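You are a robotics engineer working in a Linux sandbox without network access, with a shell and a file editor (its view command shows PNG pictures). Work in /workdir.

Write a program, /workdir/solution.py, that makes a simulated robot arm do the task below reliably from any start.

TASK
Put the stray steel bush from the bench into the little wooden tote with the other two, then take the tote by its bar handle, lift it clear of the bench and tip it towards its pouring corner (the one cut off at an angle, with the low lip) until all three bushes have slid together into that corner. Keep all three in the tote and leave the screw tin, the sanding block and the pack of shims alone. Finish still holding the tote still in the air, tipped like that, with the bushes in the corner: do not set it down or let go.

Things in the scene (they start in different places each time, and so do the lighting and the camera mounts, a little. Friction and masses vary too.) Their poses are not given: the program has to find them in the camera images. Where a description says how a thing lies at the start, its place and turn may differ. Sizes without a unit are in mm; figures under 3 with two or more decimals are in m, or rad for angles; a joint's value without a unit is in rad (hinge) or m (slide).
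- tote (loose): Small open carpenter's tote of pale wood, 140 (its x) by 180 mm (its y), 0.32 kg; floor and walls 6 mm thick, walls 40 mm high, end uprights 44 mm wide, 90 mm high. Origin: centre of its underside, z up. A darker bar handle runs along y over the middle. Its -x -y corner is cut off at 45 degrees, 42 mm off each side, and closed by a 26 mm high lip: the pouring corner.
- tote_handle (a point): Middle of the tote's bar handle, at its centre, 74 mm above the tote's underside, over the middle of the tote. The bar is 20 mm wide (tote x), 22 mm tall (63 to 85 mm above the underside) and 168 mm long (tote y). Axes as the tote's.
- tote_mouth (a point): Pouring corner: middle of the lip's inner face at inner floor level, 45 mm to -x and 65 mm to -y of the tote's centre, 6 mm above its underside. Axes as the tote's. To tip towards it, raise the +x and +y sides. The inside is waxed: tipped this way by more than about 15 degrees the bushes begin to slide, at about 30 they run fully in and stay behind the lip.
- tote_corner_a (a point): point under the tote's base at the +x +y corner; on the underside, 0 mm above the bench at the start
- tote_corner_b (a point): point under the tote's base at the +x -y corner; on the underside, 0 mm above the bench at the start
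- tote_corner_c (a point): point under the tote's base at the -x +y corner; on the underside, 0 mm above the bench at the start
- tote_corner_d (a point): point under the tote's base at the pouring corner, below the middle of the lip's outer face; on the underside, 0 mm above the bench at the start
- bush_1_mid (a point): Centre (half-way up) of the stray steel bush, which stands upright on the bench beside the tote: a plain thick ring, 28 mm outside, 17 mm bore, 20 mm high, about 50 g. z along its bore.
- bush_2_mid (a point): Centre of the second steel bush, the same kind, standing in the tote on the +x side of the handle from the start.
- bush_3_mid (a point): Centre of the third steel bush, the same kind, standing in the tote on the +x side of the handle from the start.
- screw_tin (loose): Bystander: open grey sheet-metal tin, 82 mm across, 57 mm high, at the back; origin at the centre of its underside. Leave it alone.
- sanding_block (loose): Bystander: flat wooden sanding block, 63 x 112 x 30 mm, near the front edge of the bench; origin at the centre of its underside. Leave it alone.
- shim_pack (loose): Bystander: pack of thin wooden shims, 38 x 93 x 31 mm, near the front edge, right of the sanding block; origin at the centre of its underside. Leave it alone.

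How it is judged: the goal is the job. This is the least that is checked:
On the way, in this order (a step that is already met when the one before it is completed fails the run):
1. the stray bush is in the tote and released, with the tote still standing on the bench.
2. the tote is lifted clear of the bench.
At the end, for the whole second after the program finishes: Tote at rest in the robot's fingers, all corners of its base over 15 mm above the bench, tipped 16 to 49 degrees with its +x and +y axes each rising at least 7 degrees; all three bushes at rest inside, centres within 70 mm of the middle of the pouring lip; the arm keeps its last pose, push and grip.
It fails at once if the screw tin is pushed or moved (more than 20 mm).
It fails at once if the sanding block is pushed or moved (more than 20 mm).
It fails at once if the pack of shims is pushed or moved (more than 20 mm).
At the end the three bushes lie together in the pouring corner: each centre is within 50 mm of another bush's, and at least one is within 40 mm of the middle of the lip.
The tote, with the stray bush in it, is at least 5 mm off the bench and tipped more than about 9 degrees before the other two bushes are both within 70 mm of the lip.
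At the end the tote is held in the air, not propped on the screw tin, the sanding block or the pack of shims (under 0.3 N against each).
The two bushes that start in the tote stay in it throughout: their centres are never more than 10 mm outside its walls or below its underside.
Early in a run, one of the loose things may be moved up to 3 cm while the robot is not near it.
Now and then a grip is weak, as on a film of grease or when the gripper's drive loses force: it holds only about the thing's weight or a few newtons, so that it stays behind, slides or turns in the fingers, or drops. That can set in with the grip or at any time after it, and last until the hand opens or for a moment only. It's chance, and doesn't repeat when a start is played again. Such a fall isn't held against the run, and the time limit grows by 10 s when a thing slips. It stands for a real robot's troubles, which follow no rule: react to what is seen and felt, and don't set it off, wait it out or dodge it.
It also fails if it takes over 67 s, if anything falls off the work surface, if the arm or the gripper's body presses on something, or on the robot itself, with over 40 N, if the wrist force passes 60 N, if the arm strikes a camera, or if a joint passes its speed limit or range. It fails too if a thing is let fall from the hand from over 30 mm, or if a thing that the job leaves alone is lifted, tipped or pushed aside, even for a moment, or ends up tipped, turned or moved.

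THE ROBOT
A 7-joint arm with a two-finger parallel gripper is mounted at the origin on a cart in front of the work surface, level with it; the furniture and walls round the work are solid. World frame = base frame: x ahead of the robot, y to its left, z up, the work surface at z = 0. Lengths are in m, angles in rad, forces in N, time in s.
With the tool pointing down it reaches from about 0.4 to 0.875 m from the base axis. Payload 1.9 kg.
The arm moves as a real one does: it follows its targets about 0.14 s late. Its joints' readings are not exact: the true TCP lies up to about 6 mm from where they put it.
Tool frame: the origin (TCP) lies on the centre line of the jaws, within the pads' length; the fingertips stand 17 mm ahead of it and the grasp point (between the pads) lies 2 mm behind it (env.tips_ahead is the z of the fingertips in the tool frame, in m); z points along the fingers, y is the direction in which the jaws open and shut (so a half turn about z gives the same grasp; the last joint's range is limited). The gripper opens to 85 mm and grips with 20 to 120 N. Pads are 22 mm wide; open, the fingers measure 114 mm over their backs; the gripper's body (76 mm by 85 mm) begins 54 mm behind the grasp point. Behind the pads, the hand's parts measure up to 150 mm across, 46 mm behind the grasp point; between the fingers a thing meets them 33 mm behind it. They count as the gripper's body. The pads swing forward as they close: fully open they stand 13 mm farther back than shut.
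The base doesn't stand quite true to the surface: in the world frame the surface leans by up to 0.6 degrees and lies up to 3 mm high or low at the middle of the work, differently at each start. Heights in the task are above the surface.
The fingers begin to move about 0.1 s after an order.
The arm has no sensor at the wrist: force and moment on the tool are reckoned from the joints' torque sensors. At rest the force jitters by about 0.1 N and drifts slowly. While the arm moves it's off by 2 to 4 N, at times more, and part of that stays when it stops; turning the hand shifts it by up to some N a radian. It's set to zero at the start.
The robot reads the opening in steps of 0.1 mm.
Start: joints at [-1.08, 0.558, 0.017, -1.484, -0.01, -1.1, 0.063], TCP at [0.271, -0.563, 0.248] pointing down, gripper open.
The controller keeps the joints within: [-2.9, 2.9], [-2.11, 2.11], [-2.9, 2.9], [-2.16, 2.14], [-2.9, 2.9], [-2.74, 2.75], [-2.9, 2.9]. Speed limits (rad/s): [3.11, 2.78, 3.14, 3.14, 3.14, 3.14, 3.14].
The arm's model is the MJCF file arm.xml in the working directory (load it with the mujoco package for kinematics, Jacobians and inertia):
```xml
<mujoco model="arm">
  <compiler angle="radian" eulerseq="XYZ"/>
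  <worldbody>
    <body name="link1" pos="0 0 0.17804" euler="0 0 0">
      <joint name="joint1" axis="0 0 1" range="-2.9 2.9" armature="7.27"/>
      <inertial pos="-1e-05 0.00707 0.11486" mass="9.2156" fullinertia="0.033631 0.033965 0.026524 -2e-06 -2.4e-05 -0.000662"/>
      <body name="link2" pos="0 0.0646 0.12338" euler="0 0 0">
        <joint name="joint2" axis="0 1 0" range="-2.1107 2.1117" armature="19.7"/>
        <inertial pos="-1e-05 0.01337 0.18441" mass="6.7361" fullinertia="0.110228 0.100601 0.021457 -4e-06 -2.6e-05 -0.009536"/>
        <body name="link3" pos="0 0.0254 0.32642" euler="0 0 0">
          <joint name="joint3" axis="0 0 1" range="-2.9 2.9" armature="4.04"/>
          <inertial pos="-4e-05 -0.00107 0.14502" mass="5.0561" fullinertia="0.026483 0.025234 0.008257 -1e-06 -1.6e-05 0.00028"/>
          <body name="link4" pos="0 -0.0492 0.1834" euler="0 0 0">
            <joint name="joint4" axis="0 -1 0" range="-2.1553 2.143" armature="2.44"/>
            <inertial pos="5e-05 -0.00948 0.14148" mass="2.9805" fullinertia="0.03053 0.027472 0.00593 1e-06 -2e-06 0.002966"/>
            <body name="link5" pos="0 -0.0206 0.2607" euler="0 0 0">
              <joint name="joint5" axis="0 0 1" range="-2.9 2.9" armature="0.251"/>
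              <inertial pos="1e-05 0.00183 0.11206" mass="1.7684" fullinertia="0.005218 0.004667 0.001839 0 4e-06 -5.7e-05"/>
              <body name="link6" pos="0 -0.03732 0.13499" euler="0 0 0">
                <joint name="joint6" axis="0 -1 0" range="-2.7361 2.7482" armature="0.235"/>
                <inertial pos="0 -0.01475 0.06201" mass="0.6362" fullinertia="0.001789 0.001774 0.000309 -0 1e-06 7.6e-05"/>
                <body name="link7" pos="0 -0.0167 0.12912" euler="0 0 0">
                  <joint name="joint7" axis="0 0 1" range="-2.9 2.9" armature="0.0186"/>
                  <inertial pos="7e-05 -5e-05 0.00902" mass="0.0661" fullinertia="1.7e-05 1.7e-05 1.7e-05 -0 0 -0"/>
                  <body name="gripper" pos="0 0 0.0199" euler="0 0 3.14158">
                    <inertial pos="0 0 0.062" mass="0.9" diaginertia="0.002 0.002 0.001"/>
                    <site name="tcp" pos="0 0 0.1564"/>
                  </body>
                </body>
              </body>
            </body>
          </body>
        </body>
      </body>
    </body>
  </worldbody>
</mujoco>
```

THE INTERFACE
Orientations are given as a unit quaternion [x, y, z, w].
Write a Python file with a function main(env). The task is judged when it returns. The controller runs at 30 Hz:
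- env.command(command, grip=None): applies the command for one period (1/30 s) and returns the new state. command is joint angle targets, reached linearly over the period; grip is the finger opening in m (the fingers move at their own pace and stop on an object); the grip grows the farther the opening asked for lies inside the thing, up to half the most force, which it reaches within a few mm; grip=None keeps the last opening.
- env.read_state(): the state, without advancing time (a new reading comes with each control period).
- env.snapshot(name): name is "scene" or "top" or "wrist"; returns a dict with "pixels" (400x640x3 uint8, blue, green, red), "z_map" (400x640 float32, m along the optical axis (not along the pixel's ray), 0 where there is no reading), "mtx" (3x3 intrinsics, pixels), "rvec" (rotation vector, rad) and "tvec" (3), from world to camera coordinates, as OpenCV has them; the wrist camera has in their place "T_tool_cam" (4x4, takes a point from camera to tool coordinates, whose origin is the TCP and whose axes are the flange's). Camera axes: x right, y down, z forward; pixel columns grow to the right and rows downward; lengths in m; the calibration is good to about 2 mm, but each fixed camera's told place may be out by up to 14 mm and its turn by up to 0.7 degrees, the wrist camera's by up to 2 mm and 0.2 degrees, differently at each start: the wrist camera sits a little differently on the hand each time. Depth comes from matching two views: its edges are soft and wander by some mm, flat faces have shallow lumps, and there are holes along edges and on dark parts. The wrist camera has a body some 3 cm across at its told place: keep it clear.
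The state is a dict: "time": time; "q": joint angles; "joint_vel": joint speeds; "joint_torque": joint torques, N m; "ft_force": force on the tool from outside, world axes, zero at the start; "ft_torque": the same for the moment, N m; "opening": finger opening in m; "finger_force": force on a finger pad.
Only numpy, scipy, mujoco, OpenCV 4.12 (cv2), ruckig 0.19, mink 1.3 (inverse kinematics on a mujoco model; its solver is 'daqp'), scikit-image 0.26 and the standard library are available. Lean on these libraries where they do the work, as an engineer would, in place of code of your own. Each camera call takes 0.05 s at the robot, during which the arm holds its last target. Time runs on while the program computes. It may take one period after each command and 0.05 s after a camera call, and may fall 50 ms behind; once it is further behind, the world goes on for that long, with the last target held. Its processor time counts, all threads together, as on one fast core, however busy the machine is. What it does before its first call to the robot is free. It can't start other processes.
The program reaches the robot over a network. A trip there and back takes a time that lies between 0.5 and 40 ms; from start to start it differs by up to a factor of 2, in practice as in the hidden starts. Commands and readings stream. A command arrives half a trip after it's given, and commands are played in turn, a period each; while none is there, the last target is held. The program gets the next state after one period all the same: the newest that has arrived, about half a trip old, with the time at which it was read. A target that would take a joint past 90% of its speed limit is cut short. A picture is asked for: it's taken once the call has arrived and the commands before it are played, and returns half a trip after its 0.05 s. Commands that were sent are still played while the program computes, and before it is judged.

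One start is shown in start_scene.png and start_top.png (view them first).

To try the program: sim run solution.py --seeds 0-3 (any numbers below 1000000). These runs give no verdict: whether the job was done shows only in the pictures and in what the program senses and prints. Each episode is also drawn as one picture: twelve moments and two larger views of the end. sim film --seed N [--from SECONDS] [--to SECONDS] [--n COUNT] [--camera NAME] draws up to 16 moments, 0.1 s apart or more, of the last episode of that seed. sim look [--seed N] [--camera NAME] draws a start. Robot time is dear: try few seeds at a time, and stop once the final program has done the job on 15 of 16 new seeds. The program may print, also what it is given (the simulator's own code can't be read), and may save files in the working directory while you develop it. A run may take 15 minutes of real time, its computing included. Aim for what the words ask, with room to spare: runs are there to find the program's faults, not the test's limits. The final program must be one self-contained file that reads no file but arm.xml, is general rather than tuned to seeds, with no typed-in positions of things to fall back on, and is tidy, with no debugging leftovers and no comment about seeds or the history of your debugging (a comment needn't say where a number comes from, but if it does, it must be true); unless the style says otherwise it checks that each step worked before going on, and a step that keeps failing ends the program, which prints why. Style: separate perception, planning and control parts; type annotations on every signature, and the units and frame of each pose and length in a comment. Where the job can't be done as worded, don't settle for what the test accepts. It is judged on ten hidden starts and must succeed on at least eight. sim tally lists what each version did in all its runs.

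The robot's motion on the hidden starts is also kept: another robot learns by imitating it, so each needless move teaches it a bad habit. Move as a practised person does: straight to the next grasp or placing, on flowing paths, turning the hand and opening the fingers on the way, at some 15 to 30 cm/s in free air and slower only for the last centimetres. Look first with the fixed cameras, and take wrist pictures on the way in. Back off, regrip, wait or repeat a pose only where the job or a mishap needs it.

View /workdir/start_scene.png

View /workdir/start_top.png

```bash
cd /workdir; ls -la; sim --help; cat arm.xml | head -5; nproc; python -V
```

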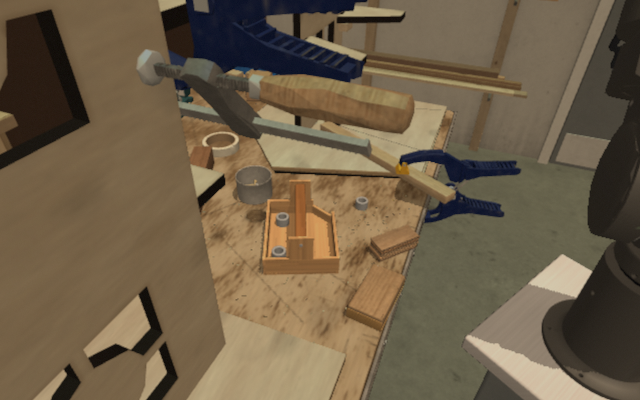

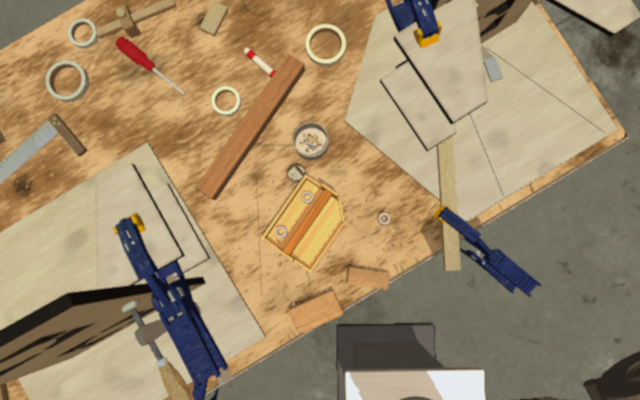

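```text
total 672
drwxr-xr-x  3 agent agent   4096 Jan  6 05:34 .
drwxr-xr-x 23 root  root    4096 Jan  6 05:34 ..
-rw-r--r--  1 agent agent   2421 Jan  1  1970 arm.xml
drwxr-xr-x  2 agent agent   4096 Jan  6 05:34 pics
-rw-r--r--  1 agent agent 314794 Jan  1  1970 start_scene.png
-rw-r--r--  1 agent agent 354204 Jan  1  1970 start_top.png
usage: sim [-h] {run,look,film,tally} ...

positional arguments:
  {run,look,film,tally}

options:
  -h, --help            show this help message and exit
<mujoco model="arm">
  <compiler angle="radian" eulerseq="XYZ"/>
  <worldbody>
    <body name="link1" pos="0 0 0.17804" euler="0 0 0">
      <joint name="joint1" axis="0 0 1" range="-2.9 2.9" armature="7.27"/>
4
Python 3.13.15
```

```bash
cd /workdir; for c in run look film tally; do sim $c --help; done; ls pics; sim tally
```

```text
usage: sim run [-h] [--seeds SEEDS] [--film] program

positional arguments:
  program

options:
  -h, --help     show this help message and exit
  --seeds SEEDS
  --film
usage: sim look [-h] [--seed SEED] [--camera CAMERA]

options:
  -h, --help       show this help message and exit
  --seed SEED
  --camera CAMERA
usage: sim film [-h] [--seed SEED] [--from START] [--to STOP] [--n N]
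                [--camera CAMERA]

options:
  -h, --help       show this help message and exit
  --seed SEED
  --from START
  --to STOP
  --n N
  --camera CAMERA
usage: sim tally [-h] [program]

positional arguments:
  program

options:
  -h, --help  show this help message and exit
no runs yet
```

```bash
cd /workdir; mkdir -p dev data; cat > dev/cap.py <<'E'
import numpy as np, pickle, os, time
def main(env):
    d={n:env.snapshot(n) for n in ("scene","top","wrist")}
    d['state']=env.read_state()
    print(d['state'], env.tips_ahead, [a for a in dir(env) if not a.startswith('_')], os.getcwd())
    for n in ("scene","top","wrist"):
        print(n,{k:v for k,v in d[n].items() if k not in('pixels','z_map')})
    pickle.dump(d,open('/workdir/data/cap_%d.pkl'%(time.time()*1000),'wb'))
E
sim run dev/cap.py --seeds 0-5; ls data pics
```

```text
seed 0: ran (1.52 s)
  peaks (forces smoothed over 0.04 s; joint_speed as a share of its limit): {'wrist_N': 0.04, 'joint_speed': 0.0}
  printed:
    {'time': 0.2083, 'q': array([-1.0797932 ,  0.55887403,  0.01739519, -1.48482488, -0.01020625,
           -1.0996019 ,  0.06259812]), 'joint_vel': array([ 3.65315569e-04,  4.15235623e-05,  2.06599102e-03, -7.95390175e-05,
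            2.18166935e-03, -2.59685941e-03,  1.25811995e-03]), 'joint_torque': array([-1.49571221e-01, -5.05055324e+01, -2.51966045e+00,  1.49364001e+01,
           -6.73210064e-01, -4.41932956e-04, -9.29190417e-03]), 'ft_force': array([-0.00178666,  0.00878319,  0.07909609]), 'ft_torque': array([ 0.00439408, -0.00268706,  0.0036117 ]), 'finger_force': 0.0, 'opening': 0.085374} 0.017 ['IKError', 'command', 'read_state', 'snapshot', 'tips_ahead'] /workdir
    scene {'mtx': array([[421.23540785,   0.        , 317.98449168],
           [  0.        , 421.23540785, 200.90016076],
           [  0.        ,   0.        ,   1.        ]]), 'rvec': array([ 1.0706815 , -2.2808202 ,  1.08088309]), 'tvec': array([0.44136921, 0.21845445, 0.65490998])}
    top {'mtx': array([[585.91437853,   0.        , 322.77644422],
           [  0.        , 585.91437853, 211.15652836],
           [  0.        ,   0.        ,   1.        ]]), 'rvec': array([ 2.18355185, -2.19044272,  0.06437411]), 'tvec': array([0.20821035, 0.53108158, 1.35941985])}
    wrist {'mtx': array([[291.76474655,   0.        , 317.42552659],
           [  0.        , 291.76474655, 196.3693714 ],
           [  0.        ,   0.        ,   1.        ]]), 'T_tool_cam': array([[-6.27673010e-04, -9.51513350e-01, -3.07606811e-01,
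             7.76268663e-02],
           [ 9.99999799e-01, -6.25560052e-04, -1.05472771e-04,
            -1.98432005e-02],
           [-9.20677831e-05, -3.07606815e-01,  9.51513552e-01,
            -1.26092203e-01],
           [ 0.00000000e+00,  0.00000000e+00,  0.00000000e+00,
             1.00000000e+00]])}
seed 1: ran (1.53 s)
  peaks (forces smoothed over 0.04 s; joint_speed as a share of its limit): {'wrist_N': 0.06, 'joint_speed': 0.0}
  printed:
    {'time': 0.225, 'q': array([-1.07981062,  0.55887684,  0.01739178, -1.48482725, -0.01021059,
           -1.09959274,  0.0626011 ]), 'joint_vel': array([-2.72546294e-04, -1.40672824e-03, -3.12261010e-04,  6.25675288e-04,
           -4.88172908e-04,  2.95266377e-05,  3.57318319e-04]), 'joint_torque': array([ 2.89455564e-01, -5.05215163e+01, -2.33885003e+00,  1.49418065e+01,
           -7.22805842e-01,  7.03531216e-03,  2.48561431e-03]), 'ft_force': array([-0.06025107, -0.08513845, -0.08525703]), 'ft_torque': array([ 0.00204528,  0.00432432, -0.00311663]), 'finger_force': 0.0, 'opening': 0.085374} 0.017 ['IKError', 'command', 'read_state', 'snapshot', 'tips_ahead'] /workdir
    scene {'mtx': array([[421.23540785,   0.        , 317.98449168],
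           [  0.        , 421.23540785, 200.90016076],
           [  0.        ,   0.        ,   1.        ]]), 'rvec': array([ 1.14647216, -2.23828447,  1.08316755]), 'tvec': array([0.48128399, 0.24390888, 0.63312522])}
    top {'mtx': array([[585.91437853,   0.        , 322.77644422],
           [  0.        , 585.91437853, 211.15652836],
           [  0.        ,   0.        ,   1.        ]]), 'rvec': array([ 2.18529936, -2.22719856,  0.03636747]), 'tvec': array([0.20797193, 0.48475835, 1.36385813])}
    wrist {'mtx': array([[291.76474655,   0.        , 317.42552659],
           [  0.        , 291.76474655, 196.3693714 ],
           [  0.        ,   0.        ,   1.        ]]), 'T_tool_cam': array([[-6.27673010e-04, -9.51513350e-01, -3.07606811e-01,
             7.76267580e-02],
           [ 9.99999799e-01, -6.25560052e-04, -1.05472771e-04,
            -1.98423387e-02],
           [-9.20677831e-05, -3.07606815e-01,  9.51513552e-01,
            -1.26091875e-01],
           [ 0.00000000e+00,  0.00000000e+00,  0.00000000e+00,
             1.00000000e+00]])}
seed 2: ran (1.55 s)
  peaks (forces smoothed over 0.04 s; joint_speed as a share of its limit): {'wrist_N': 0.09, 'joint_speed': 0.0}
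  printed:
    {'time': 0.2333, 'q': array([-1.07979029,  0.55749022,  0.01738663, -1.48482562, -0.0102074 ,
           -1.0995967 ,  0.06259872]), 'joint_vel': array([ 0.00138406, -0.0042992 , -0.00089148,  0.00156813, -0.0022586 ,
            0.00214682,  0.00030403]), 'joint_torque': array([-1.57587857e-01, -7.17489510e+01, -2.55624945e+00,  1.50129519e+01,
           -7.42623799e-01, -2.64953998e-02,  4.86480969e-02]), 'ft_force': array([-0.1390689 , -0.40633347, -0.59139799]), 'ft_torque': array([ 0.03534694, -0.02888677,  0.03216858]), 'finger_force': 0.0, 'opening': 0.085374} 0.017 ['IKError', 'command', 'read_state', 'snapshot', 'tips_ahead'] /workdir
    scene {'mtx': array([[421.23540785,   0.        , 317.98449168],
           [  0.        , 421.23540785, 200.90016076],
           [  0.        ,   0.        ,   1.        ]]), 'rvec': array([ 1.12551567, -2.25502356,  1.07746195]), 'tvec': array([0.44516427, 0.22527089, 0.65226865])}
    top {'mtx': array([[585.91437853,   0.        , 322.77644422],
           [  0.        , 585.91437853, 211.15652836],
           [  0.        ,   0.        ,   1.        ]]), 'rvec': array([ 2.14710926, -2.21498255,  0.05871874]), 'tvec': array([0.21184713, 0.51206386, 1.38094714])}
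    wrist {'mtx': array([[291.76474655,   0.        , 317.42552659],
           [  0.        , 291.76474655, 196.3693714 ],
           [  0.        ,   0.        ,   1.        ]]), 'T_tool_cam': array([[-6.27673010e-04, -9.51513350e-01, -3.07606811e-01,
             7.76273630e-02],
           [ 9.99999799e-01, -6.25560052e-04, -1.05472771e-04,
            -1.98388403e-02],
           [-9.20677831e-05, -3.07606815e-01,  9.51513552e-01,
            -1.26092651e-01],
           [ 0.00000000e+00,  0.00000000e+00,  0.00000000e+00,
             1.00000000e+00]])}
seed 3: ran (1.55 s)
  peaks (forces smoothed over 0.04 s; joint_speed as a share of its limit): {'wrist_N': 0.02, 'joint_speed': 0.0}
  printed:
    {'time': 0.2333, 'q': array([-1.07978296,  0.55888376,  0.01739941, -1.48481965, -0.01020667,
           -1.09960085,  0.06260231]), 'joint_vel': array([ 0.00156022,  0.00229558, -0.00207044,  0.00171826,  0.00236299,
            0.00322339,  0.00153322]), 'joint_torque': array([-4.60801119e-01, -5.07296039e+01, -2.69614083e+00,  1.48967341e+01,
           -7.13810165e-01, -2.69357933e-02,  1.54421161e-02]), 'ft_force': array([ 0.00733722, -0.04869043, -0.02510644]), 'ft_torque': array([-0.00141656,  0.00677063, -0.00103263]), 'finger_force': 0.0, 'opening': 0.085374} 0.017 ['IKError', 'command', 'read_state', 'snapshot', 'tips_ahead'] /workdir
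    scene {'mtx': array([[421.23540785,   0.        , 317.98449168],
           [  0.        , 421.23540785, 200.90016076],
           [  0.        ,   0.        ,   1.        ]]), 'rvec': array([ 1.16714655, -2.22078183,  1.10197659]), 'tvec': array([0.45992743, 0.24943267, 0.64442291])}
    top {'mtx': array([[585.91437853,   0.        , 322.77644422],
           [  0.        , 585.91437853, 211.15652836],
           [  0.        ,   0.        ,   1.        ]]), 'rvec': array([ 2.17830439, -2.20514566,  0.06135167]), 'tvec': array([0.1926356 , 0.5051642 , 1.37861771])}
    wrist {'mtx': array([[291.76474655,   0.        , 317.42552659],
           [  0.        , 291.76474655, 196.3693714 ],
           [  0.        ,   0.        ,   1.        ]]), 'T_tool_cam': array([[-6.27673010e-04, -9.51513350e-01, -3.07606811e-01,
             7.76267768e-02],
           [ 9.99999799e-01, -6.25560052e-04, -1.05472771e-04,
            -1.98417862e-02],
           [-9.20677831e-05, -3.07606815e-01,  9.51513552e-01,
            -1.26091844e-01],
           [ 0.00000000e+00,  0.00000000e+00,  0.00000000e+00,
             1.00000000e+00]])}
seed 4: ran (1.54 s)
  peaks (forces smoothed over 0.04 s; joint_speed as a share of its limit): {'wrist_N': 0.03, 'joint_speed': 0.0}
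  printed:
    {'time': 0.225, 'q': array([-1.07981067,  0.55887873,  0.01739228, -1.48482788, -0.01020824,
           -1.09959781,  0.0626006 ]), 'joint_vel': array([ 0.00083247, -0.00038808,  0.00391295, -0.0015323 , -0.00029819,
           -0.00557043,  0.00040228]), 'joint_torque': array([ 3.05860726e-01, -5.05791466e+01, -2.36601491e+00,  1.49410311e+01,
           -6.85848909e-01, -2.59123088e-02, -1.07320572e-02]), 'ft_force': array([0.13273016, 0.03592674, 0.11145743]), 'ft_torque': array([0.00012943, 0.0023264 , 0.00180479]), 'finger_force': 0.0, 'opening': 0.085374} 0.017 ['IKError', 'command', 'read_state', 'snapshot', 'tips_ahead'] /workdir
    scene {'mtx': array([[421.23540785,   0.        , 317.98449168],
           [  0.        , 421.23540785, 200.90016076],
           [  0.        ,   0.        ,   1.        ]]), 'rvec': array([ 1.14324062, -2.27213474,  1.08985159]), 'tvec': array([0.46336044, 0.24875392, 0.67927382])}
    top {'mtx': array([[585.91437853,   0.        , 322.77644422],
           [  0.        , 585.91437853, 211.15652836],
           [  0.        ,   0.        ,   1.        ]]), 'rvec': array([ 2.15290118, -2.23612686,  0.07514682]), 'tvec': array([0.20693567, 0.52015066, 1.3468185 ])}
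    wrist {'mtx': array([[291.76474655,   0.        , 317.42552659],
           [  0.        , 291.76474655, 196.3693714 ],
           [  0.        ,   0.        ,   1.        ]]), 'T_tool_cam': array([[-6.27673010e-04, -9.51513350e-01, -3.07606811e-01,
             7.76266350e-02],
           [ 9.99999799e-01, -6.25560052e-04, -1.05472771e-04,
            -1.98432008e-02],
           [-9.20677831e-05, -3.07606815e-01,  9.51513552e-01,
            -1.26091733e-01],
           [ 0.00000000e+00,  0.00000000e+00,  0.00000000e+00,
             1.00000000e+00]])}
seed 5: ran (1.53 s)
  peaks (forces smoothed over 0.04 s; joint_speed as a share of its limit): {'wrist_N': 0.02, 'joint_speed': 0.0}
  printed:
    {'time': 0.225, 'q': array([-1.07979275,  0.55887276,  0.01739373, -1.48482287, -0.01020463,
           -1.0995993 ,  0.06259889]), 'joint_vel': array([ 0.00477092,  0.00021302,  0.00193046, -0.00031762,  0.00252727,
           -0.00137403, -0.00046953]), 'joint_torque': array([-2.58344440e-01, -5.03019136e+01, -2.53544788e+00,  1.49713840e+01,
           -8.11579130e-01, -4.48486550e-03,  1.14777571e-02]), 'ft_force': array([-0.01798868, -0.0203212 ,  0.09605879]), 'ft_torque': array([-0.00929377, -0.00485033, -0.00526657]), 'finger_force': 0.0, 'opening': 0.085374} 0.017 ['IKError', 'command', 'read_state', 'snapshot', 'tips_ahead'] /workdir
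    scene {'mtx': array([[421.23540785,   0.        , 317.98449168],
           [  0.        , 421.23540785, 200.90016076],
           [  0.        ,   0.        ,   1.        ]]), 'rvec': array([ 1.11814576, -2.20817475,  1.11709524]), 'tvec': array([0.48269473, 0.25684148, 0.63497291])}
    top {'mtx': array([[585.91437853,   0.        , 322.77644422],
           [  0.        , 585.91437853, 211.15652836],
           [  0.        ,   0.        ,   1.        ]]), 'rvec': array([ 2.15355027, -2.20913507,  0.07438035]), 'tvec': array([0.20325151, 0.51189064, 1.36725749])}
    wrist {'mtx': array([[291.76474655,   0.        , 317.42552659],
           [  0.        , 291.76474655, 196.3693714 ],
           [  0.        ,   0.        ,   1.        ]]), 'T_tool_cam': array([[-6.27673010e-04, -9.51513350e-01, -3.07606811e-01,
             7.76273934e-02],
           [ 9.99999799e-01, -6.25560052e-04, -1.05472771e-04,
            -1.98392915e-02],
           [-9.20677831e-05, -3.07606815e-01,  9.51513552e-01,
            -1.26092772e-01],
           [ 0.00000000e+00,  0.00000000e+00,  0.00000000e+00,
             1.00000000e+00]])}
6 run
data:
cap_1799213709024.pkl
cap_1799213709029.pkl
cap_1799213709035.pkl
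cap_1799213709087.pkl
cap_1799213714029.pkl
cap_1799213714122.pkl

pics:
```

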